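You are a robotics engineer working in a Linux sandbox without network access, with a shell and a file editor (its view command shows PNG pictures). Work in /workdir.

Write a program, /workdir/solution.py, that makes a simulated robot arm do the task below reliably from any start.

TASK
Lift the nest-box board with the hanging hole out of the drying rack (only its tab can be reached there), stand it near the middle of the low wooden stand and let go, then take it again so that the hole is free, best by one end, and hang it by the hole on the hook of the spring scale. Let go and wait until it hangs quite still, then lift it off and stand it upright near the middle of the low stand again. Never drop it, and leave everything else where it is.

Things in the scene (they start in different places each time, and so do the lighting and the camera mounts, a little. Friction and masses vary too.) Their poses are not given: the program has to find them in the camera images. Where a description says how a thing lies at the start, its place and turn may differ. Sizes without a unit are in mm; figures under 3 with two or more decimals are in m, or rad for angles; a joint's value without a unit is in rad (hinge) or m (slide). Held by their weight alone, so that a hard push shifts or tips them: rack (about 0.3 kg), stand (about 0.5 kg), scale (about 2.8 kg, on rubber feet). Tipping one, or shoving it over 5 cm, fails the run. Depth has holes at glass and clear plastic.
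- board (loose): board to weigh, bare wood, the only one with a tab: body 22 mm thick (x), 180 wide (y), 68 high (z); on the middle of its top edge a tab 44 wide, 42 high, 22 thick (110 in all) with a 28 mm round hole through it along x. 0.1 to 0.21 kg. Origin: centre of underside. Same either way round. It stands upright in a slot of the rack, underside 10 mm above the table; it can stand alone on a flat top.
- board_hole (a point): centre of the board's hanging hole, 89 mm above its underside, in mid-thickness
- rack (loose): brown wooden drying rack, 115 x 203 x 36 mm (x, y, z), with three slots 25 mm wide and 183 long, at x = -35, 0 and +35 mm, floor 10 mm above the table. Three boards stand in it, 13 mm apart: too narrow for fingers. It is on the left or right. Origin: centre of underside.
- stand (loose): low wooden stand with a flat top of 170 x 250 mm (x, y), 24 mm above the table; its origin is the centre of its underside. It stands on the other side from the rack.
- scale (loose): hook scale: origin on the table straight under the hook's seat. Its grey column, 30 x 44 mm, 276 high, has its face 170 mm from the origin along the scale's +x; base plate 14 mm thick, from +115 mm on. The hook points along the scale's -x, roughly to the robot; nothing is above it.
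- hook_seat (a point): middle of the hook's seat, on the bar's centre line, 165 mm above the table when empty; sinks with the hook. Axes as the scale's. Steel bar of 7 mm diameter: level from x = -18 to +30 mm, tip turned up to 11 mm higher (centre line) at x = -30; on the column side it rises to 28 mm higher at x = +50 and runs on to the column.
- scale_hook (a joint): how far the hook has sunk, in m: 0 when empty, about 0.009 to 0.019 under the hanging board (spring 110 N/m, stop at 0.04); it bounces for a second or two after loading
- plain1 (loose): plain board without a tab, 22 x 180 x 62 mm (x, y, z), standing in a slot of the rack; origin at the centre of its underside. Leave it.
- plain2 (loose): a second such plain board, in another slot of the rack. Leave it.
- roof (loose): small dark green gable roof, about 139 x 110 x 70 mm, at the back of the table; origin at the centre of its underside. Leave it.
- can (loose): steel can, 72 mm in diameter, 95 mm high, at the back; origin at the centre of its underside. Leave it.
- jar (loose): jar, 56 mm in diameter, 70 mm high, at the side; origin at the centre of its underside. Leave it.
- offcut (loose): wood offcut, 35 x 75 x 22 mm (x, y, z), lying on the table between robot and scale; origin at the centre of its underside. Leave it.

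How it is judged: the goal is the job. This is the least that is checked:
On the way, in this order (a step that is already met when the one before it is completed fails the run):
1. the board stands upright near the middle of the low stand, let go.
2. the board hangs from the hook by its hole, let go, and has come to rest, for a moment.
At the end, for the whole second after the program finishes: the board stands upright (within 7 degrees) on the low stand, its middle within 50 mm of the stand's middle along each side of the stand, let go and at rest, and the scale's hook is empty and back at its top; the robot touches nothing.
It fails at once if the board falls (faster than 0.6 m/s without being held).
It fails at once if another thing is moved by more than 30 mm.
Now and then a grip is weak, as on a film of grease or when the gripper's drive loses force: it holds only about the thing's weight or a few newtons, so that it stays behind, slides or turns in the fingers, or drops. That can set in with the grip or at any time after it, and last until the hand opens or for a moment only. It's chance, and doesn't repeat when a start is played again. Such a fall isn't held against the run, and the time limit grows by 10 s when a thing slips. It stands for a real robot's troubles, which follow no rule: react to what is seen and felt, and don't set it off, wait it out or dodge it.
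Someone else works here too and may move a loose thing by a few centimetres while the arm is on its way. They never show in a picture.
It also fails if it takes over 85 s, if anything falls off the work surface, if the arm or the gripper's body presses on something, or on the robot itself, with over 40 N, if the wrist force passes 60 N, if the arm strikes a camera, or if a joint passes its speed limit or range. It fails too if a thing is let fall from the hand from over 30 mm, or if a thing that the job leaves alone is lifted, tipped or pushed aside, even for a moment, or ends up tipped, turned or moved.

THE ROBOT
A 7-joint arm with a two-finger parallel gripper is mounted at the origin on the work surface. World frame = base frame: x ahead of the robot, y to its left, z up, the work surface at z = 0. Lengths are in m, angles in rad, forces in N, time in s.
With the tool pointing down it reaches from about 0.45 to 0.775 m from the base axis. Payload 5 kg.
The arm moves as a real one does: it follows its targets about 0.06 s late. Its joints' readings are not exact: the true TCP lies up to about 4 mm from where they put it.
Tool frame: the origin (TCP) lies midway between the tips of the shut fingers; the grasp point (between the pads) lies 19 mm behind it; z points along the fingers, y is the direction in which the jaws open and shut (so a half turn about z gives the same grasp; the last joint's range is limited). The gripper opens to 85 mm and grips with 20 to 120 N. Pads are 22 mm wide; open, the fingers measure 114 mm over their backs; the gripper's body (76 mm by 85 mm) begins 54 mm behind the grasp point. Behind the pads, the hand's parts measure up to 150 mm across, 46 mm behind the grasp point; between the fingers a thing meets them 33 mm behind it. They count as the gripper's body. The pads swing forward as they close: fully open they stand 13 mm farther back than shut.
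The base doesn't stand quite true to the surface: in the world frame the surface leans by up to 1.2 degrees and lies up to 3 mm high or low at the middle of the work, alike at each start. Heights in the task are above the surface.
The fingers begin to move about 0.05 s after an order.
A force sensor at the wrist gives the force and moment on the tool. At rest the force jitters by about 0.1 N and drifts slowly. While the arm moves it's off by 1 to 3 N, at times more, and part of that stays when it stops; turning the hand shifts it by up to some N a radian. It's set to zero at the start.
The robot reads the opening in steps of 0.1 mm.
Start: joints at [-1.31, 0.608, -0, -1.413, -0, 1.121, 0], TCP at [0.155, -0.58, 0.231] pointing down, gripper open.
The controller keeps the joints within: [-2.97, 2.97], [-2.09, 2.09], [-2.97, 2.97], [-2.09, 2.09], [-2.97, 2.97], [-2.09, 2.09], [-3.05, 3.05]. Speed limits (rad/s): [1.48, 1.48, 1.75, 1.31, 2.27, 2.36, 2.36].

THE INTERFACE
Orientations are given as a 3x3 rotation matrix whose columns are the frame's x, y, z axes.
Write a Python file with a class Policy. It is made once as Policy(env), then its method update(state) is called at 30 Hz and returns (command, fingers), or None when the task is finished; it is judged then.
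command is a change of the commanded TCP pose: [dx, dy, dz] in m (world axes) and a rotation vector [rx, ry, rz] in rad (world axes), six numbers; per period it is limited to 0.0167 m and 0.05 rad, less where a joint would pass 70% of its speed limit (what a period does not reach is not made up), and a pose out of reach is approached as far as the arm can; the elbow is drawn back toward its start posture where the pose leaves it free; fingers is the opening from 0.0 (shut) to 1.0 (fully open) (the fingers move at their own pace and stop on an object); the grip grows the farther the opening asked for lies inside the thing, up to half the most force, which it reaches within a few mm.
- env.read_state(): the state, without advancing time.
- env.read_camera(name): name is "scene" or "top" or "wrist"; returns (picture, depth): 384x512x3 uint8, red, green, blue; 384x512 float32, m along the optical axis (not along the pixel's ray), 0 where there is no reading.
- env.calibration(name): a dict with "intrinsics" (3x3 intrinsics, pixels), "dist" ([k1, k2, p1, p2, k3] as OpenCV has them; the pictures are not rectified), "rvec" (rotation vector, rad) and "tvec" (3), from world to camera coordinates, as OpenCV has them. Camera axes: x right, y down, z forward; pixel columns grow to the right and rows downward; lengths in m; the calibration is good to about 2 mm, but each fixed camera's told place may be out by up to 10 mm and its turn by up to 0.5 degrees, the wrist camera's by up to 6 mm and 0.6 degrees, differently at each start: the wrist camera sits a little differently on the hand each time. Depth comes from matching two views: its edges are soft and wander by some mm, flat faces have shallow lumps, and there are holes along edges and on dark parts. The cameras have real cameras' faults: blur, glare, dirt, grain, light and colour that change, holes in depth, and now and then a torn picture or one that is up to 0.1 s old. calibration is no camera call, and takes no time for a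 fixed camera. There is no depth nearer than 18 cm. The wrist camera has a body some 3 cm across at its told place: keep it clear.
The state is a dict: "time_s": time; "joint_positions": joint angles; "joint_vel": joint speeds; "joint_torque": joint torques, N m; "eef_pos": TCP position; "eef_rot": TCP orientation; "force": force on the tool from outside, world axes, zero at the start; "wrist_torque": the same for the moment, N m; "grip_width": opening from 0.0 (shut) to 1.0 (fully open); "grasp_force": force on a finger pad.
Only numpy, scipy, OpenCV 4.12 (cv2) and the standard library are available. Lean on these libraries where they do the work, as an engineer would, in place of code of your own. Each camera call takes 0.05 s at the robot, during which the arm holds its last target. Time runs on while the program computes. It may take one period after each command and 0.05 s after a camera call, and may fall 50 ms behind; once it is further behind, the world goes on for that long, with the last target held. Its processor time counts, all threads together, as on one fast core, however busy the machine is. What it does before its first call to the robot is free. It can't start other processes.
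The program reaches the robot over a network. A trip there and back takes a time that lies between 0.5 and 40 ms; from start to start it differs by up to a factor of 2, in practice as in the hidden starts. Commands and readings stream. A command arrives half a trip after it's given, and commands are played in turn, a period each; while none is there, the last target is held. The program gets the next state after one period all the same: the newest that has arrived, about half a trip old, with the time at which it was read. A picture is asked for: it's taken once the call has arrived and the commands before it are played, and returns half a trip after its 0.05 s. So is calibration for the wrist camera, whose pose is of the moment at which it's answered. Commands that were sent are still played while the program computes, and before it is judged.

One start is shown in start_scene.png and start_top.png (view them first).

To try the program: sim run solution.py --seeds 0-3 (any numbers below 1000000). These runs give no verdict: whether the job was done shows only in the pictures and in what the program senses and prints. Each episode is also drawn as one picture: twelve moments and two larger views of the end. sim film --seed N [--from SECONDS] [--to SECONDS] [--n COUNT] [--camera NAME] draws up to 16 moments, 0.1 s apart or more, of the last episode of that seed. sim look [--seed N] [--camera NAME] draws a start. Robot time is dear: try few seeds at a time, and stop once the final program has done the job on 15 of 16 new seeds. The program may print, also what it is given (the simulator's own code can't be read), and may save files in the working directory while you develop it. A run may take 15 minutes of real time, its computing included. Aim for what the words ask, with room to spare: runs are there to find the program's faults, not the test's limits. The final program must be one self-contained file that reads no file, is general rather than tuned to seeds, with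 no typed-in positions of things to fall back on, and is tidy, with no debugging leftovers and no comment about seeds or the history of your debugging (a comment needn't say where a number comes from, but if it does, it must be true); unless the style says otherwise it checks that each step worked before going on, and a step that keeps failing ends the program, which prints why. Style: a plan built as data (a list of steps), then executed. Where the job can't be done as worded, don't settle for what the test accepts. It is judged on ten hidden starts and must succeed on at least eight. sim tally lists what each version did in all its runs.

View /workdir/start_scene.png

View /workdir/start_top.png

```bash
cd /workdir; ls -la; sim --help; sim run --help; sim film --help; sim look --help; nproc; python3 -c "import sys,scipy,numpy;print(sys.version,scipy.__version__,numpy.__version__)"; python3 -c "import matplotlib"
```

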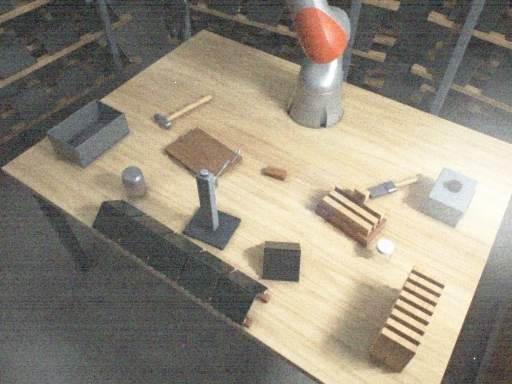

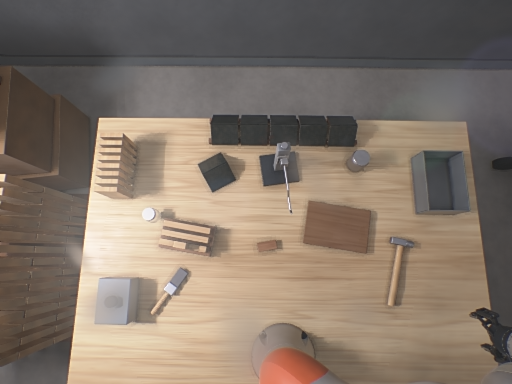

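```text
total 568
drwxr-xr-x  3 agent agent   4096 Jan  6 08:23 .
drwxr-xr-x 23 root  root    4096 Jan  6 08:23 ..
drwxr-xr-x  2 agent agent   4096 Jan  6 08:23 pics
-rw-r--r--  1 agent agent 380979 Jan  1  1970 start_scene.png
-rw-r--r--  1 agent agent 180569 Jan  1  1970 start_top.png
usage: sim [-h] {run,look,film,tally} ...

positional arguments:
  {run,look,film,tally}

options:
  -h, --help            show this help message and exit
usage: sim run [-h] [--seeds SEEDS] [--film] program

positional arguments:
  program

options:
  -h, --help     show this help message and exit
  --seeds SEEDS
  --film
usage: sim film [-h] [--seed SEED] [--from START] [--to STOP] [--n N]
                [--camera CAMERA]

options:
  -h, --help       show this help message and exit
  --seed SEED
  --from START
  --to STOP
  --n N
  --camera CAMERA
usage: sim look [-h] [--seed SEED] [--camera CAMERA]

options:
  -h, --help       show this help message and exit
  --seed SEED
  --camera CAMERA
4
3.13.15 (main, Aug  5 2026, 12:25:43) [GCC 15.3.0] 1.16.1 2.3.5
Traceback (most recent call last):
  File "<string>", line 1, in <module>
    import matplotlib
ModuleNotFoundError: No module named 'matplotlib'
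```

```bash
cd /workdir; mkdir -p data; cat > grab.py <<'E'
import numpy as np, pickle, time, os
class Policy:
    def __init__(s, env):
        d={'state':env.read_state()}
        for c in ('scene','top','wrist'):
            d[c]=[env.read_camera(c) for _ in range(3)]
            d[c+'_cal']=env.calibration(c)
        print(d['state'], {c:d[c+'_cal'] for c in ('scene','top','wrist')})
        n=len(os.listdir('data'))
        pickle.dump(d,open(f'data/s{n}.pkl','wb'))
    def update(s, st): return None
E
sim run grab.py --seeds 0-5; ls data pics; sim tally
```

```text
seed 0: ran (2.15 s)
  peaks (forces smoothed over 0.04 s; joint_speed as a share of its limit): {'wrist_N': 0.03, 'joint_speed': 0.0}
  printed:
    {'time_s': 0.0, 'joint_positions': array([-1.31000210e+00,  6.07798987e-01,  4.14820665e-06, -1.41319886e+00,
           -6.19761916e-08,  1.12059272e+00,  3.84304797e-06]), 'joint_vel': array([-9.34276859e-04, -1.03894907e-04, -6.73616848e-04, -1.38579434e-05,
            4.27095463e-04,  8.61070119e-04,  1.42137459e-04]), 'joint_torque': array([-7.23182509e-01, -5.82252430e+01, -8.20123160e-01,  2.39571360e+01,
           -6.79114041e-01, -9.96555725e-03,  4.12397409e-02]), 'eef_pos': array([ 0.15470859, -0.57970146,  0.23132211]), 'eef_rot': array([[ 2.57847603e-01, -9.66185600e-01,  2.77264620e-06],
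           [-9.66185600e-01, -2.57847603e-01, -1.41866902e-06],
           [ 2.08561775e-06, -2.31309043e-06, -1.00000000e+00]]), 'force': array([0., 0., 0.]), 'wrist_torque': array([-0.00194126, -0.00125568, -0.00291996]), 'grasp_force': 0.0, 'grip_width': 1.0002576112412178} {'scene': {'intrinsics': array([[427.704,   0.   , 255.5  ],
           [  0.   , 427.704, 191.5  ],
           [  0.   ,   0.   ,   1.   ]]), 'dist': array([0., 0., 0., 0., 0.]), 'rvec': array([ 1.25275521,  2.38972416, -0.83968246]), 'tvec': array([ 0.2375012 , -0.34695536,  1.78823817])}, 'top': {'intrinsics': array([[313.264,   0.   , 255.836],
           [  0.   , 312.904, 190.708],
           [  0.   ,   0.   ,   1.   ]]), 'dist': array([-0.05389,  0.05909, -0.00084,  0.00067, -0.01916]), 'rvec': array([ 2.07192295, -2.1309103 ,  0.23557984]), 'tvec': array([0.10717752, 0.60828328, 1.15226628])}, 'wrist': {'intrinsics': array([[185.12975288,   0.        , 257.5307084 ],
           [  0.        , 185.23729819, 194.39739703],
           [  0.        ,   0.        ,   1.        ]]), 'dist': array([0., 0., 0., 0., 0.]), 'rvec': array([-0.39945829,  3.04982325,  0.431677  ]), 'tvec': array([-0.00206967,  0.54059755,  0.54579086])}}
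seed 1: ran (2.04 s)
  peaks (forces smoothed over 0.04 s; joint_speed as a share of its limit): {'wrist_N': 0.03, 'joint_speed': 0.0}
  printed:
    {'time_s': 0.0, 'joint_positions': array([-1.30999956e+00,  6.07801317e-01,  6.01859429e-07, -1.41320139e+00,
            6.56371373e-07,  1.12059945e+00, -1.18324651e-06]), 'joint_vel': array([-0.00081558,  0.00019756,  0.00087503,  0.00068835,  0.00052899,
            0.00024493,  0.00037469]), 'joint_torque': array([-7.17170083e-01, -5.81805048e+01, -7.98615895e-01,  2.40103917e+01,
           -6.39261854e-01,  7.21703140e-03,  4.05392616e-02]), 'eef_pos': array([ 0.1547074 , -0.57969814,  0.2313198 ]), 'eef_rot': array([[ 2.57851801e-01, -9.66184480e-01, -1.54710317e-06],
           [-9.66184480e-01, -2.57851801e-01,  9.42195199e-06],
           [-9.50226712e-06, -9.34680221e-07, -1.00000000e+00]]), 'force': array([0., 0., 0.]), 'wrist_torque': array([ 0.00288144, -0.00659261,  0.00195049]), 'grasp_force': 0.0, 'grip_width': 1.0002576112412178} {'scene': {'intrinsics': array([[427.704,   0.   , 255.5  ],
           [  0.   , 427.704, 191.5  ],
           [  0.   ,   0.   ,   1.   ]]), 'dist': array([0., 0., 0., 0., 0.]), 'rvec': array([ 1.28435642,  2.36534039, -0.83744721]), 'tvec': array([ 0.22187466, -0.36816654,  1.75562288])}, 'top': {'intrinsics': array([[313.264,   0.   , 255.836],
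           [  0.   , 312.904, 190.708],
           [  0.   ,   0.   ,   1.   ]]), 'dist': array([-0.05389,  0.05909, -0.00084,  0.00067, -0.01916]), 'rvec': array([ 2.05056857, -2.1356196 ,  0.23424147]), 'tvec': array([0.1348363 , 0.59729356, 1.16899686])}, 'wrist': {'intrinsics': array([[185.12975288,   0.        , 257.5307084 ],
           [  0.        , 185.23729819, 194.39739703],
           [  0.        ,   0.        ,   1.        ]]), 'dist': array([0., 0., 0., 0., 0.]), 'rvec': array([-0.39945839,  3.04982337,  0.43167717]), 'tvec': array([-0.00207246,  0.5405973 ,  0.54579038])}}
seed 2: ran (2.12 s)
  peaks (forces smoothed over 0.04 s; joint_speed as a share of its limit): {'wrist_N': 0.03, 'joint_speed': 0.0}
  printed:
    {'time_s': 0.0, 'joint_positions': array([-1.30999614e+00,  6.07801405e-01,  2.23737159e-06, -1.41319910e+00,
           -2.11027965e-06,  1.12060149e+00,  5.11466733e-07]), 'joint_vel': array([ 0.00038343,  0.00052142,  0.00048507, -0.00060562,  0.00042878,
           -0.00016924,  0.00012378]), 'joint_torque': array([-7.23989603e-01, -5.82215694e+01, -8.65480616e-01,  2.39566480e+01,
           -6.66857544e-01, -6.92924186e-03, -7.15165478e-03]), 'eef_pos': array([ 0.15470968, -0.57969802,  0.23132058]), 'eef_rot': array([[ 2.57855931e-01, -9.66183377e-01, -3.00845874e-06],
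           [-9.66183377e-01, -2.57855931e-01,  8.85918224e-06],
           [-9.33534355e-06,  6.22330139e-07, -1.00000000e+00]]), 'force': array([0., 0., 0.]), 'wrist_torque': array([ 0.00072568,  0.00378593, -0.00206196]), 'grasp_force': 0.0, 'grip_width': 1.0002576112412178} {'scene': {'intrinsics': array([[427.704,   0.   , 255.5  ],
           [  0.   , 427.704, 191.5  ],
           [  0.   ,   0.   ,   1.   ]]), 'dist': array([0., 0., 0., 0., 0.]), 'rvec': array([ 1.2748443 ,  2.38437494, -0.86555493]), 'tvec': array([ 0.2551846 , -0.36396576,  1.78705664])}, 'top': {'intrinsics': array([[313.264,   0.   , 255.836],
           [  0.   , 312.904, 190.708],
           [  0.   ,   0.   ,   1.   ]]), 'dist': array([-0.05389,  0.05909, -0.00084,  0.00067, -0.01916]), 'rvec': array([ 1.99489432, -2.20633249,  0.25449096]), 'tvec': array([0.15369834, 0.60372487, 1.17979236])}, 'wrist': {'intrinsics': array([[185.12975288,   0.        , 257.5307084 ],
           [  0.        , 185.23729819, 194.39739703],
           [  0.        ,   0.        ,   1.        ]]), 'dist': array([0., 0., 0., 0., 0.]), 'rvec': array([-0.39945822,  3.04982332,  0.43167703]), 'tvec': array([-0.00207322,  0.5405998 ,  0.54578928])}}
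seed 3: ran (2.15 s)
  peaks (forces smoothed over 0.04 s; joint_speed as a share of its limit): {'wrist_N': 0.03, 'joint_speed': 0.0}
  printed:
    {'time_s': 0.0, 'joint_positions': array([-1.30999860e+00,  6.07800947e-01, -3.02495601e-07, -1.41319939e+00,
            4.07889054e-06,  1.12059811e+00,  1.31332613e-06]), 'joint_vel': array([-4.02692622e-05,  6.81619703e-04, -1.61557320e-04, -4.16629340e-04,
            3.55250230e-05, -8.65089653e-04,  1.79220124e-05]), 'joint_torque': array([-6.78568707e-01, -5.82024646e+01, -8.42123314e-01,  2.39157907e+01,
           -6.68020655e-01,  1.90379101e-02,  4.98763074e-02]), 'eef_pos': array([ 0.15470872, -0.57969924,  0.23132075]), 'eef_rot': array([[ 2.57848157e-01, -9.66185452e-01,  1.88926198e-06],
           [-9.66185452e-01, -2.57848157e-01,  6.49348783e-06],
           [-5.78677075e-06, -3.49971131e-06, -1.00000000e+00]]), 'force': array([0., 0., 0.]), 'wrist_torque': array([-0.00191773, -0.00266599, -0.00407676]), 'grasp_force': 0.0, 'grip_width': 1.0002576112412178} {'scene': {'intrinsics': array([[427.704,   0.   , 255.5  ],
           [  0.   , 427.704, 191.5  ],
           [  0.   ,   0.   ,   1.   ]]), 'dist': array([0., 0., 0., 0., 0.]), 'rvec': array([ 1.27271898,  2.38474977, -0.85783805]), 'tvec': array([ 0.26121458, -0.36193073,  1.78315252])}, 'top': {'intrinsics': array([[313.264,   0.   , 255.836],
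           [  0.   , 312.904, 190.708],
           [  0.   ,   0.   ,   1.   ]]), 'dist': array([-0.05389,  0.05909, -0.00084,  0.00067, -0.01916]), 'rvec': array([ 2.13737523, -2.08936717,  0.20295722]), 'tvec': array([0.10093608, 0.59310187, 1.19303422])}, 'wrist': {'intrinsics': array([[185.12975288,   0.        , 257.5307084 ],
           [  0.        , 185.23729819, 194.39739703],
           [  0.        ,   0.        ,   1.        ]]), 'dist': array([0., 0., 0., 0., 0.]), 'rvec': array([-0.39945829,  3.04982325,  0.431677  ]), 'tvec': array([-0.00207053,  0.54059742,  0.54579075])}}
seed 4: ran (2.15 s)
  peaks (forces smoothed over 0.04 s; joint_speed as a share of its limit): {'wrist_N': 0.03, 'joint_speed': 0.0}
  printed:
    {'time_s': 0.0, 'joint_positions': array([-1.30999896e+00,  6.07801425e-01,  1.51929045e-06, -1.41319735e+00,
            1.18682626e-06,  1.12059793e+00, -4.20498416e-06]), 'joint_vel': array([-3.57253459e-04, -1.28181117e-04, -3.74020312e-04,  1.77578626e-04,
            3.46841275e-04, -5.33799774e-04,  1.58174176e-05]), 'joint_torque': array([-7.07934536e-01, -5.82577762e+01, -8.58472090e-01,  2.39648524e+01,
           -6.88372599e-01,  5.19676382e-02, -1.79894689e-02]), 'eef_pos': array([ 0.154709  , -0.57970015,  0.23132119]), 'eef_rot': array([[ 2.57855804e-01, -9.66183411e-01,  8.25901063e-07],
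           [-9.66183411e-01, -2.57855804e-01,  4.41419955e-06],
           [-4.05196300e-06, -1.93619888e-06, -1.00000000e+00]]), 'force': array([0., 0., 0.]), 'wrist_torque': array([ 0.00757223, -0.0054387 ,  0.00813171]), 'grasp_force': 0.0, 'grip_width': 1.0002576112412178} {'scene': {'intrinsics': array([[427.704,   0.   , 255.5  ],
           [  0.   , 427.704, 191.5  ],
           [  0.   ,   0.   ,   1.   ]]), 'dist': array([0., 0., 0., 0., 0.]), 'rvec': array([ 1.28171312,  2.35613981, -0.86952387]), 'tvec': array([ 0.21157793, -0.33774588,  1.80223417])}, 'top': {'intrinsics': array([[313.264,   0.   , 255.836],
           [  0.   , 312.904, 190.708],
           [  0.   ,   0.   ,   1.   ]]), 'dist': array([-0.05389,  0.05909, -0.00084,  0.00067, -0.01916]), 'rvec': array([ 2.17809831, -2.00667041,  0.23826279]), 'tvec': array([0.06119385, 0.61184128, 1.16880334])}, 'wrist': {'intrinsics': array([[185.12975288,   0.        , 257.5307084 ],
           [  0.        , 185.23729819, 194.39739703],
           [  0.        ,   0.        ,   1.        ]]), 'dist': array([0., 0., 0., 0., 0.]), 'rvec': array([-0.39945829,  3.04982325,  0.431677  ]), 'tvec': array([-0.00207368,  0.54059686,  0.5457904 ])}}
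seed 5: ran (2.02 s)
  peaks (forces smoothed over 0.04 s; joint_speed as a share of its limit): {'wrist_N': 0.03, 'joint_speed': 0.0}
  printed:
    {'time_s': 0.0, 'joint_positions': array([-1.30999841e+00,  6.07798728e-01,  8.58072706e-07, -1.41320327e+00,
            1.66989701e-06,  1.12059474e+00, -4.97518210e-06]), 'joint_vel': array([-5.20698046e-04, -4.87249621e-04,  2.45463836e-04, -2.65115694e-05,
            3.93317340e-04, -1.39495762e-03, -4.54802469e-04]), 'joint_torque': array([-6.89274361e-01, -5.82686423e+01, -8.17468856e-01,  2.38951980e+01,
           -6.96445707e-01, -1.80398919e-02,  5.94967085e-02]), 'eef_pos': array([ 0.15470869, -0.57969868,  0.23132068]), 'eef_rot': array([[ 2.57856351e-01, -9.66183265e-01,  8.74766616e-07],
           [-9.66183265e-01, -2.57856351e-01,  4.45345819e-06],
           [-4.07729265e-06, -1.99353735e-06, -1.00000000e+00]]), 'force': array([0., 0., 0.]), 'wrist_torque': array([-0.00063994,  0.00171292,  0.00274583]), 'grasp_force': 0.0, 'grip_width': 1.0002576112412178} {'scene': {'intrinsics': array([[427.704,   0.   , 255.5  ],
           [  0.   , 427.704, 191.5  ],
           [  0.   ,   0.   ,   1.   ]]), 'dist': array([0., 0., 0., 0., 0.]), 'rvec': array([ 1.22163925,  2.40332422, -0.85084404]), 'tvec': array([ 0.27928983, -0.34060311,  1.77606964])}, 'top': {'intrinsics': array([[313.264,   0.   , 255.836],
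           [  0.   , 312.904, 190.708],
           [  0.   ,   0.   ,   1.   ]]), 'dist': array([-0.05389,  0.05909, -0.00084,  0.00067, -0.01916]), 'rvec': array([ 1.9906912 , -2.21563371,  0.24151667]), 'tvec': array([0.15629865, 0.58612421, 1.16612677])}, 'wrist': {'intrinsics': array([[185.12975288,   0.        , 257.5307084 ],
           [  0.        , 185.23729819, 194.39739703],
           [  0.        ,   0.        ,   1.        ]]), 'dist': array([0., 0., 0., 0., 0.]), 'rvec': array([-0.39945814,  3.04982326,  0.43167694]), 'tvec': array([-0.00207129,  0.54059985,  0.54578965])}}
6 run
data:
s0.pkl
s1.pkl
s2.pkl
s3.pkl
s4.pkl
s5.pkl

pics:
version 1, grab.py: 6 runs, on seeds 0-5; peak wrist force 0 N, highest fall 0 mm, largest shift of a thing to be left alone 0 mm
The program as it stands hasn't run.
```

```bash
cd /workdir; cat > viz.py <<'E'
import numpy as np, pickle, cv2
from scipy.spatial.transform import Rotation as Rot
def cloud(depth,cal):
    v,u=np.mgrid[:384,:512]
    r=cv2.undistortPoints(np.stack([u,v],-1).reshape(-1,1,2).astype(np.float64),cal['intrinsics'],cal['dist']).reshape(384,512,2)
    P=np.dstack([r,np.ones((384,512))])*depth[...,None]
    R=Rot.from_rotvec(cal['rvec']).as_matrix()
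    return (P-cal['tvec'])@R
def hcol(z,ok,lo=-.01,hi=.2):
    c=cv2.applyColorMap(np.clip((z-lo)/(hi-lo)*255,0,255).astype(np.uint8),cv2.COLORMAP_TURBO); c[~ok]=0; return c
E
cat > a.py <<'E'
from viz import *
rows=[]
for i in range(6):
    d=pickle.load(open(f'data/s{i}.pkl','rb'))
    im,dp=d['top'][0]; P=cloud(dp,d['top_cal'])
    rows.append(cv2.resize(np.hstack([im[100:320,80:440,::-1],hcol(P[...,2],dp>0)[100:320,80:440]]),None,fx=2,fy=2,interpolation=cv2.INTER_NEAREST))
cv2.imwrite('v1.png',np.vstack(rows[:3]));cv2.imwrite('v2.png',np.vstack(rows[3:]))
d=pickle.load(open(f'data/s0.pkl','rb'))
o=[]
for c in('scene','wrist'):
    im,dp=d[c][0];cal=d[c+'_cal'];P=cloud(dp,cal)
    o.append(np.hstack([im[...,::-1],hcol(P[...,2],dp>0)]))
cv2.imwrite('v3.png',cv2.resize(np.vstack(o),None,fx=1.5,fy=1.5))
for c in('scene','top','wrist'):
    cal=d[c+'_cal'];R=Rot.from_rotvec(cal['rvec']).as_matrix();p=-R.T@cal['tvec'];print(c,p)
s=d['state'];print(s['eef_rot'].T@(p-s['eef_pos']),s['eef_rot'].T@R.T)
E
python3 a.py
```

View /workdir/v1.png

View /workdir/v2.png

View /workdir/v3.png

```text
scene [1.30378311 0.59832693 1.15469311]
top [0.33078903 0.11887111 1.28703736]
wrist [ 0.17038311 -0.64879874  0.37439039]
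[ 0.07080412  0.00267471 -0.14307047] [[-4.44897357e-04 -9.60750935e-01 -2.77412044e-01]
 [ 9.99999572e-01 -2.02294895e-04 -9.03140879e-04]
 [ 8.11574404e-04 -2.77412327e-01  9.60750614e-01]]
```

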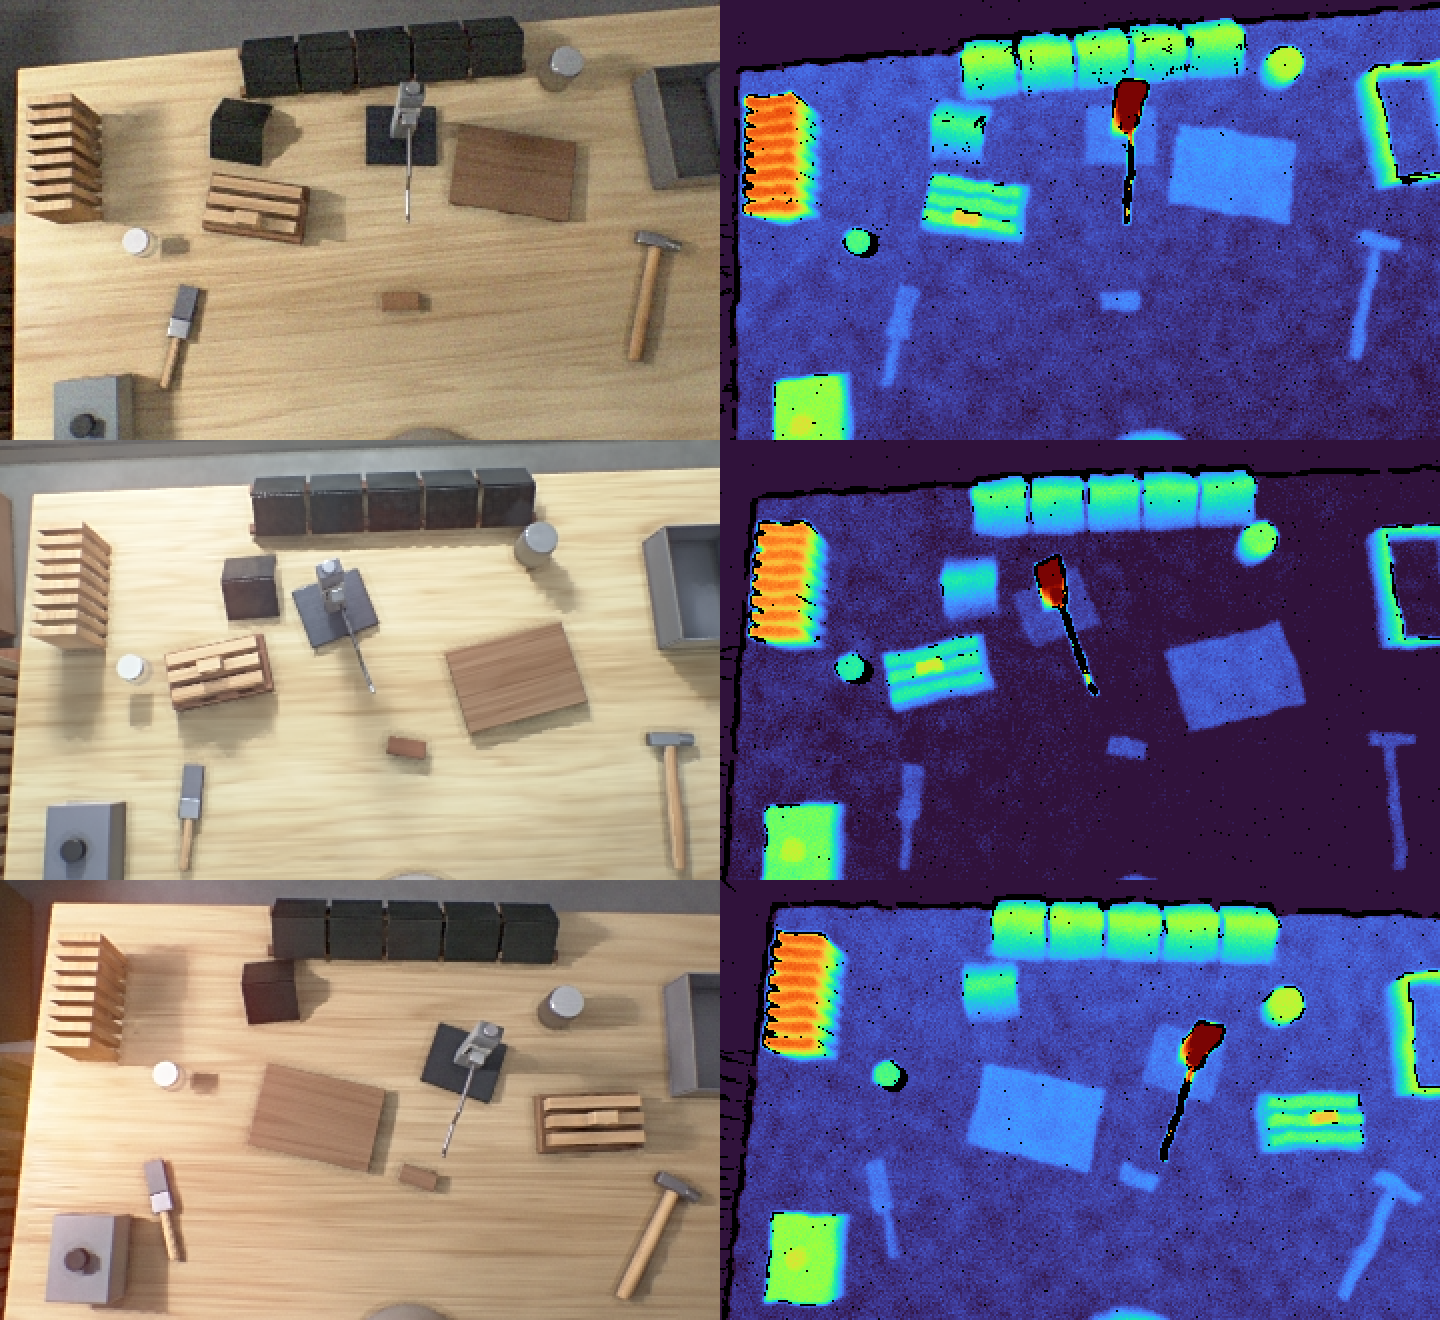

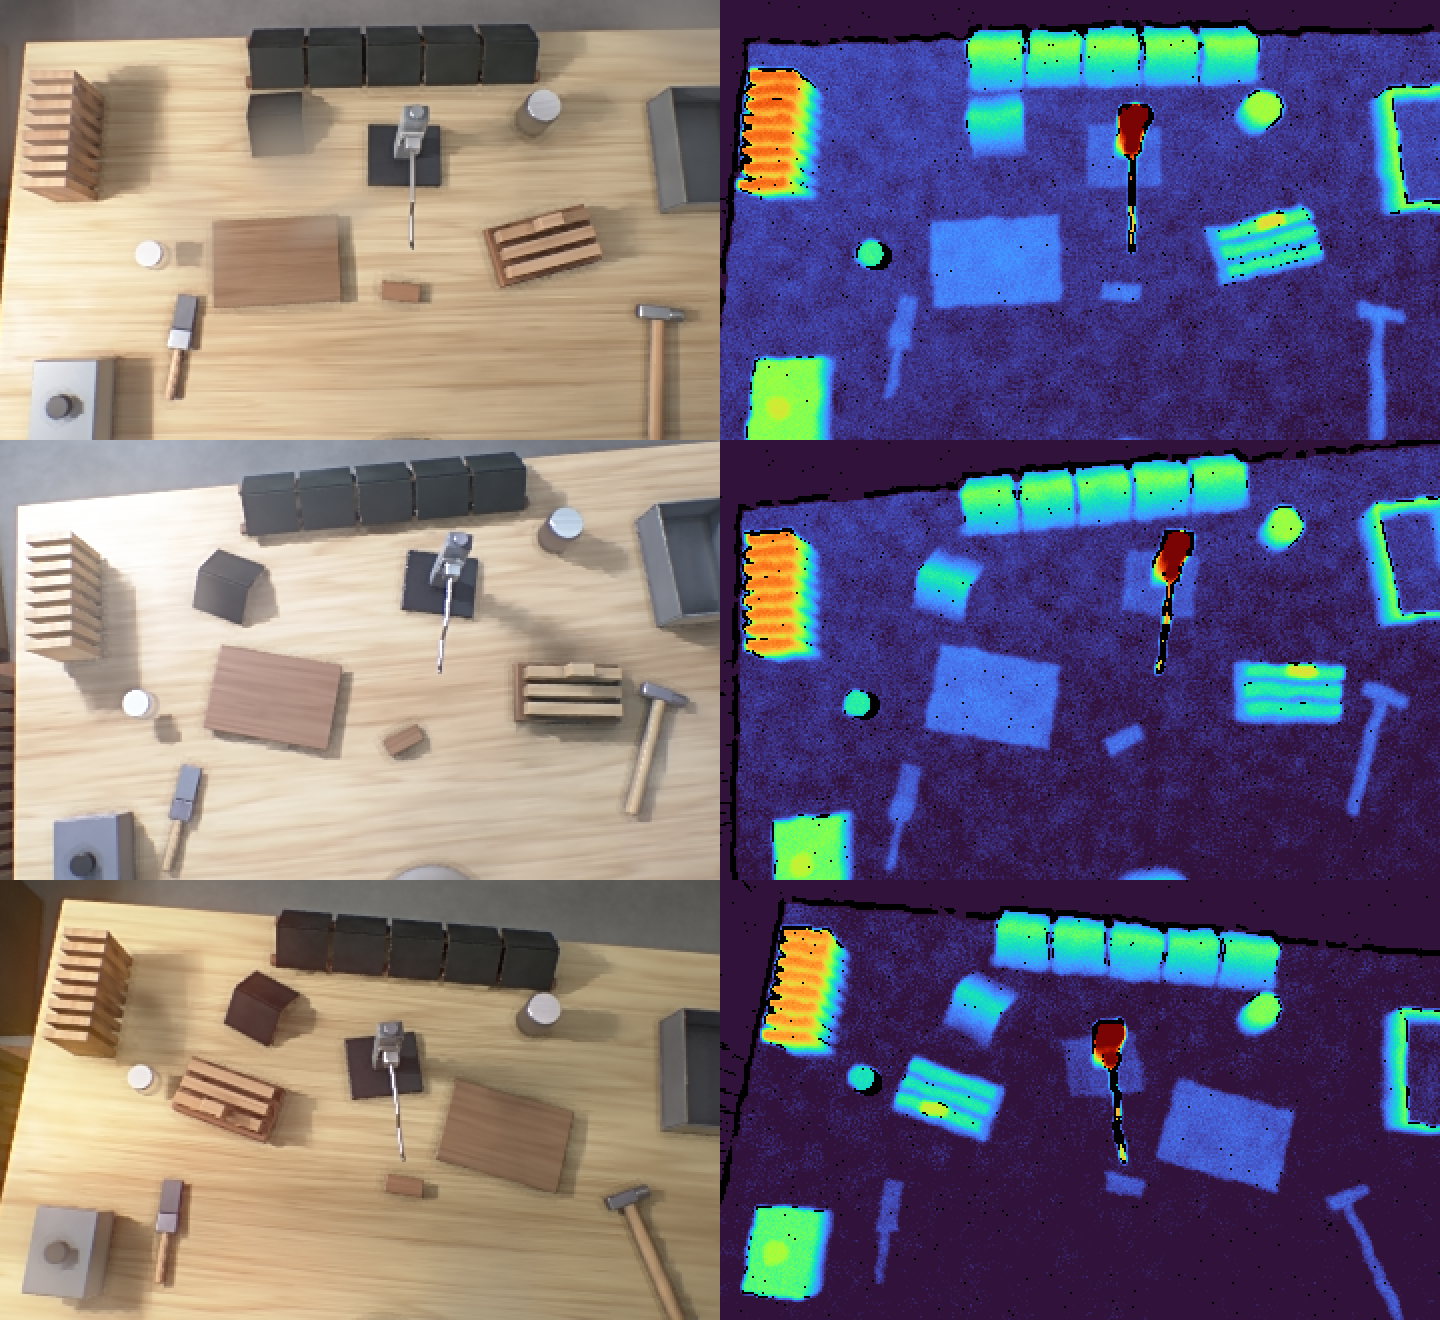

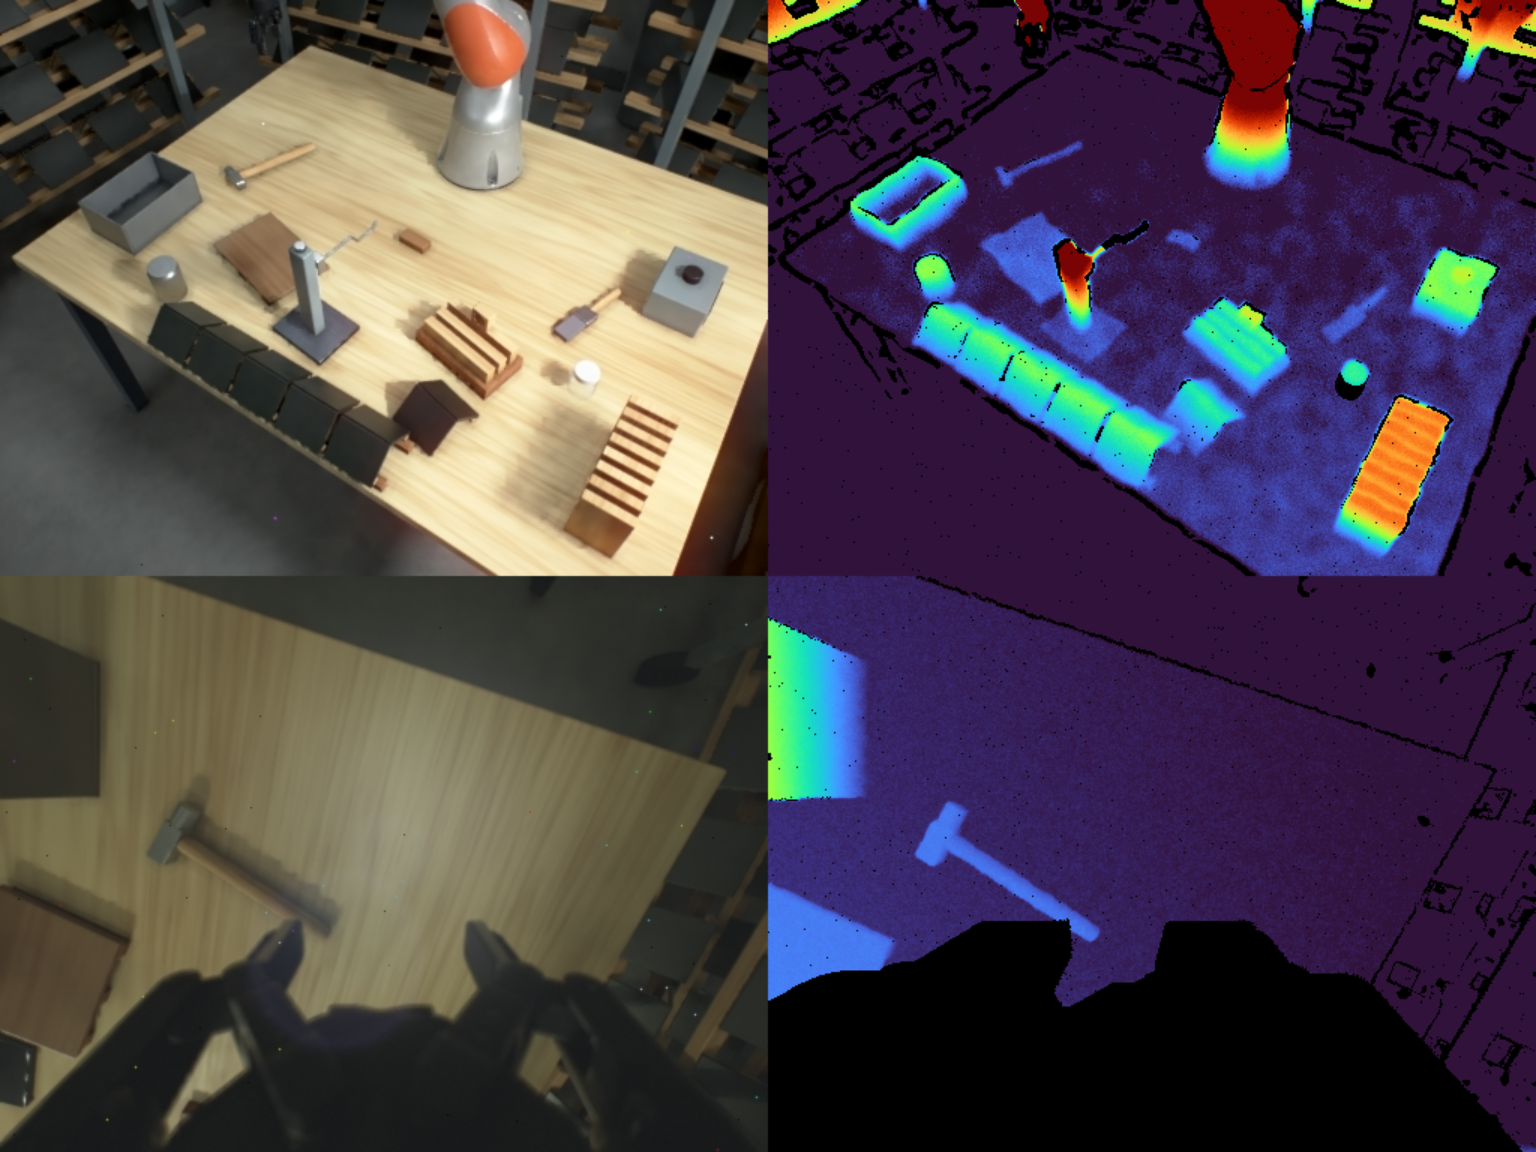

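```bash
cd /workdir; cat > b.py <<'E'
from viz import *
import time
def fitplane(P):
    A=np.c_[P[:,:2],np.ones(len(P))]; c=np.array([0,0,np.median(P[:,2])])
    for tol in (.02,.01,.006,.004,.004):
        k=abs(A@c-P[:,2])<tol; c=np.linalg.lstsq(A[k],P[k,2],rcond=None)[0]
    return c
for i in range(6):
    d=pickle.load(open(f'data/s{i}.pkl','rb'))
    for cam in ('wrist','scene','top'):
        im,dp=d[cam][0];P=cloud(dp,d[cam+'_cal'])
        m=(dp>0)&(abs(P[...,2])<.05)&(P[...,0]>0)&(P[...,0]<.9)&(abs(P[...,1])<.7)
        c=fitplane(P[m][::7]);print(i,cam,np.degrees(c[:2]).round(2),(c@[.6,0,1]*1e3).round(1))
    h=P[...,2]-P[...,:2]@c[:2]-c[2]
    ok=(dp>0)&(P[...,0]>.3)&(P[...,0]<.95)&(abs(P[...,1])<.6)
    for lo,hi in((.016,.034),(.055,.09),(.098,.135),(.24,.33)):
        m=(ok&(h>lo)&(h<hi)).astype(np.uint8)
        if lo<.02:m=cv2.morphologyEx(m,cv2.MORPH_OPEN,np.ones((3,3)))
        n,l=cv2.connectedComponents(m)
        for k in range(1,n):
            p=P[l==k]
            if len(p)<25:continue
            r=cv2.minAreaRect((p[:,:2]*1e3).astype(np.float32))
            print('   ',lo,len(p),np.round(r[0]),np.round(r[1]),round(r[2]),np.median(h[l==k]).round(3))
E
python3 b.py
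```

```text
0 wrist [0.42 0.37] 0.3
0 scene [0.69 0.55] -6.5
0 top [0.89 0.2 ] 4.6
    0.016 2280 [ 615. -244.] [253. 178.] 75 0.024
    0.016 27 [728. 364.] [14. 24.] 81 0.026
    0.016 25 [706. 288.] [12. 27.] 1 0.024
    0.016 36 [675. -11.] [25. 28.] 82 0.019
    0.016 259 [ 375. -509.] [ 78. 165.] 78 0.023
    0.016 122 [377.  22.] [68. 32.] 84 0.021
    0.016 46 [374. 465.] [22. 40.] 56 0.019
    0.055 420 [ 895. -244.] [117.  86.] 89 0.074
    0.055 419 [893.  -2.] [ 85. 110.] 4 0.071
    0.055 416 [ 894. -122.] [113.  86.] 89 0.072
    0.055 419 [893. 121.] [ 87. 110.] 2 0.073
    0.055 401 [897. 243.] [ 88. 106.] 7 0.073
    0.055 107 [ 822. -378.] [66. 82.] 22 0.074
    0.055 371 [ 674. -553.] [ 61. 247.] 82 0.075
    0.055 191 [760. 316.] [100.  42.] 74 0.063
    0.055 245 [626. 285.] [179.  26.] 76 0.069
    0.055 521 [577. 297.] [182.  67.] 77 0.071
    0.055 107 [541. 526.] [47. 41.] 86 0.069
    0.098 74 [557. 304.] [51. 23.] 71 0.114
    0.24 120 [723. -22.] [43. 35.] 88 0.265
1 wrist [0.76 0.65] 4.7
1 scene [0.76 0.4 ] -6.5
1 top [0.55 0.56] -9.6
    0.016 93 [652. 340.] [24. 73.] 10 0.026
    0.016 2472 [ 490. -220.] [175. 254.] 12 0.024
    0.016 168 [ 331. -522.] [92. 55.] 88 0.023
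    0.016 124 [358.  15.] [68. 31.] 86 0.021
    0.055 404 [ 878. -230.] [ 77. 116.] 4 0.072
    0.055 393 [879.  11.] [ 80. 106.] 1 0.073
    0.055 433 [ 877. -108.] [112.  83.] 87 0.072
    0.055 427 [877. 255.] [ 87. 112.] 2 0.073
    0.055 420 [877. 131.] [106.  83.] 87 0.071
    0.055 111 [ 763. -280.] [67. 79.] 64 0.076
    0.055 396 [ 657. -561.] [253.  76.] 0 0.076
    0.055 220 [704. 321.] [ 44. 105.] 6 0.062
    0.055 521 [541. 391.] [ 63. 188.] 12 0.07
    0.055 129 [531. 555.] [48. 49.] 34 0.069
    0.055 275 [488. 382.] [ 27. 183.] 11 0.069
    0.098 70 [522. 390.] [23. 49.] 10 0.114
    0.24 92 [655. 147.] [33. 37.] 16 0.265
2 wrist [0.88 0.69] 7.5
2 scene [ 0.83 -0.06] 2.7
2 top [ 0.64 -0.22] 6.1
    0.016 27 [ 823. -269.] [ 7. 37.] 4 0.027
    0.016 80 [701. 270.] [20. 78.] 9 0.025
    0.016 2488 [484. 186.] [254. 170.] 79 0.024
    0.016 62 [361. 502.] [43. 29.] 14 0.019
    0.016 122 [365. -21.] [72. 31.] 69 0.022
    0.016 219 [ 344. -537.] [89. 83.] 89 0.023
    0.016 45 [312. 492.] [23. 31.] 2 0.021
    0.055 448 [883. 233.] [108.  86.] 90 0.073
    0.055 429 [884. 112.] [ 86. 109.] 1 0.074
    0.055 425 [881.  -8.] [ 81. 108.] 1 0.072
    0.055 442 [ 882. -130.] [ 83. 110.] 3 0.072
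    0.055 424 [ 882. -251.] [ 81. 114.] 2 0.071
    0.055 223 [748. 287.] [ 46. 103.] 5 0.064
    0.055 387 [ 666. -570.] [ 57. 255.] 90 0.075
    0.055 103 [ 714. -309.] [68. 72.] 33 0.079
    0.055 120 [557. 484.] [49. 45.] 51 0.07
    0.055 409 [ 501. -360.] [ 60. 179.] 2 0.07
    0.055 67 [ 487. -426.] [57. 23.] 86 0.072
    0.055 256 [ 451. -365.] [ 27. 178.] 3 0.068
    0.098 65 [ 484. -366.] [19. 50.] 4 0.116
    0.24 100 [ 606. -116.] [41. 26.] 73 0.265
3 wrist [1.09 0.72] 10.1
3 scene [0.29 0.47] -0.5
3 top [0.54 0.23] 0.6
    0.016 116 [704. 241.] [ 19. 104.] 3 0.025
    0.016 2609 [467. 246.] [170. 252.] 1 0.024
    0.016 113 [398.  -0.] [67. 23.] 88 0.022
    0.016 179 [ 327. -504.] [87. 57.] 76 0.025
    0.016 70 [326. 433.] [37. 34.] 89 0.02
    0.055 444 [892.   1.] [ 83. 109.] 3 0.073
    0.055 442 [ 889. -123.] [115.  85.] 89 0.073
    0.055 439 [ 885. -244.] [112.  85.] 90 0.074
    0.055 453 [891. 241.] [111.  85.] 88 0.073
    0.055 433 [887. 119.] [105.  89.] 85 0.072
    0.055 423 [ 664. -566.] [ 68. 252.] 90 0.076
    0.055 122 [ 753. -296.] [68. 79.] 29 0.079
    0.055 225 [752. 242.] [ 46. 107.] 5 0.062
    0.055 206 [ 521. -279.] [ 32. 186.] 13 0.074
    0.055 279 [ 485. -285.] [ 26. 187.] 12 0.069
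    0.055 118 [482. 481.] [46. 44.] 44 0.068
    0.055 245 [ 450. -293.] [ 24. 185.] 13 0.069
    0.098 75 [ 519. -279.] [22. 52.] 14 0.116
    0.24 111 [681. -19.] [30. 43.] 0 0.265
4 wrist [0.64 0.41] -0.1
4 scene [ 0.49 -0.11] 5.5
4 top [0.67 0.11] -3.1
    0.016 25 [ 837. -182.] [14. 29.] 80 0.027
    0.016 25 [839. -59.] [12. 34.] 80 0.027
    0.016 31 [835. 172.] [26. 29.] 77 0.026
    0.016 37 [775. 348.] [43. 20.] 56 0.025
    0.016 51 [753. 296.] [55. 22.] 61 0.024
    0.016 116 [673. 361.] [103.  23.] 64 0.025
    0.016 2495 [479. 266.] [251. 174.] 74 0.023
    0.016 206 [ 372. -515.] [79. 88.] 86 0.024
    0.016 127 [364.  16.] [30. 71.] 20 0.022
    0.016 35 [ 312. -469.] [24. 24.] 83 0.023
    0.055 447 [ 879. -245.] [111.  87.] 85 0.073
    0.055 447 [ 878. -122.] [114.  86.] 84 0.073
    0.055 405 [881.  -5.] [ 80. 111.] 4 0.072
    0.055 434 [882. 117.] [ 84. 111.] 1 0.072
    0.055 423 [883. 241.] [ 84. 110.] 0 0.073
    0.055 404 [ 660. -565.] [ 64. 255.] 89 0.075
    0.055 125 [ 752. -359.] [72. 81.] 2 0.079
    0.055 193 [718. 342.] [105.  39.] 64 0.062
    0.055 227 [ 455. -329.] [191.  31.] 82 0.073
    0.055 287 [ 422. -317.] [186.  28.] 83 0.069
    0.055 116 [486. 524.] [48. 41.] 76 0.068
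    0.055 275 [ 387. -312.] [178.  27.] 83 0.067
    0.098 75 [ 450. -328.] [54. 19.] 83 0.116
    0.24 100 [681. -99.] [40. 32.] 83 0.262
5 wrist [0.73 0.69] 0.4
5 scene [0.43 0.16] 8.1
5 top [0.49 0.15] -9.9
    0.016 72 [687. 365.] [61. 30.] 55 0.025
    0.016 55 [668. 308.] [46. 22.] 66 0.025
    0.016 2411 [ 493. -212.] [249. 171.] 78 0.024
    0.016 131 [379. -13.] [71. 34.] 81 0.022
    0.016 205 [ 357. -461.] [ 75. 110.] 89 0.023
    0.055 436 [881. 241.] [109.  88.] 88 0.071
    0.055 425 [877. 122.] [ 88. 106.] 4 0.073
    0.055 398 [875.  -3.] [111.  76.] 87 0.072
    0.055 431 [ 876. -124.] [106.  90.] 88 0.072
    0.055 427 [ 875. -244.] [117.  83.] 87 0.074
    0.055 190 [724. 315.] [105.  40.] 65 0.062
    0.055 107 [ 745. -266.] [62. 83.] 38 0.076
    0.055 404 [ 653. -567.] [ 64. 252.] 90 0.075
    0.055 257 [555. 349.] [182.  27.] 75 0.068
    0.055 106 [545. 530.] [51. 42.] 44 0.066
    0.055 474 [504. 363.] [185.  65.] 77 0.071
    0.098 76 [487. 368.] [52. 23.] 84 0.114
    0.24 104 [622.  46.] [26. 42.] 6 0.264
```

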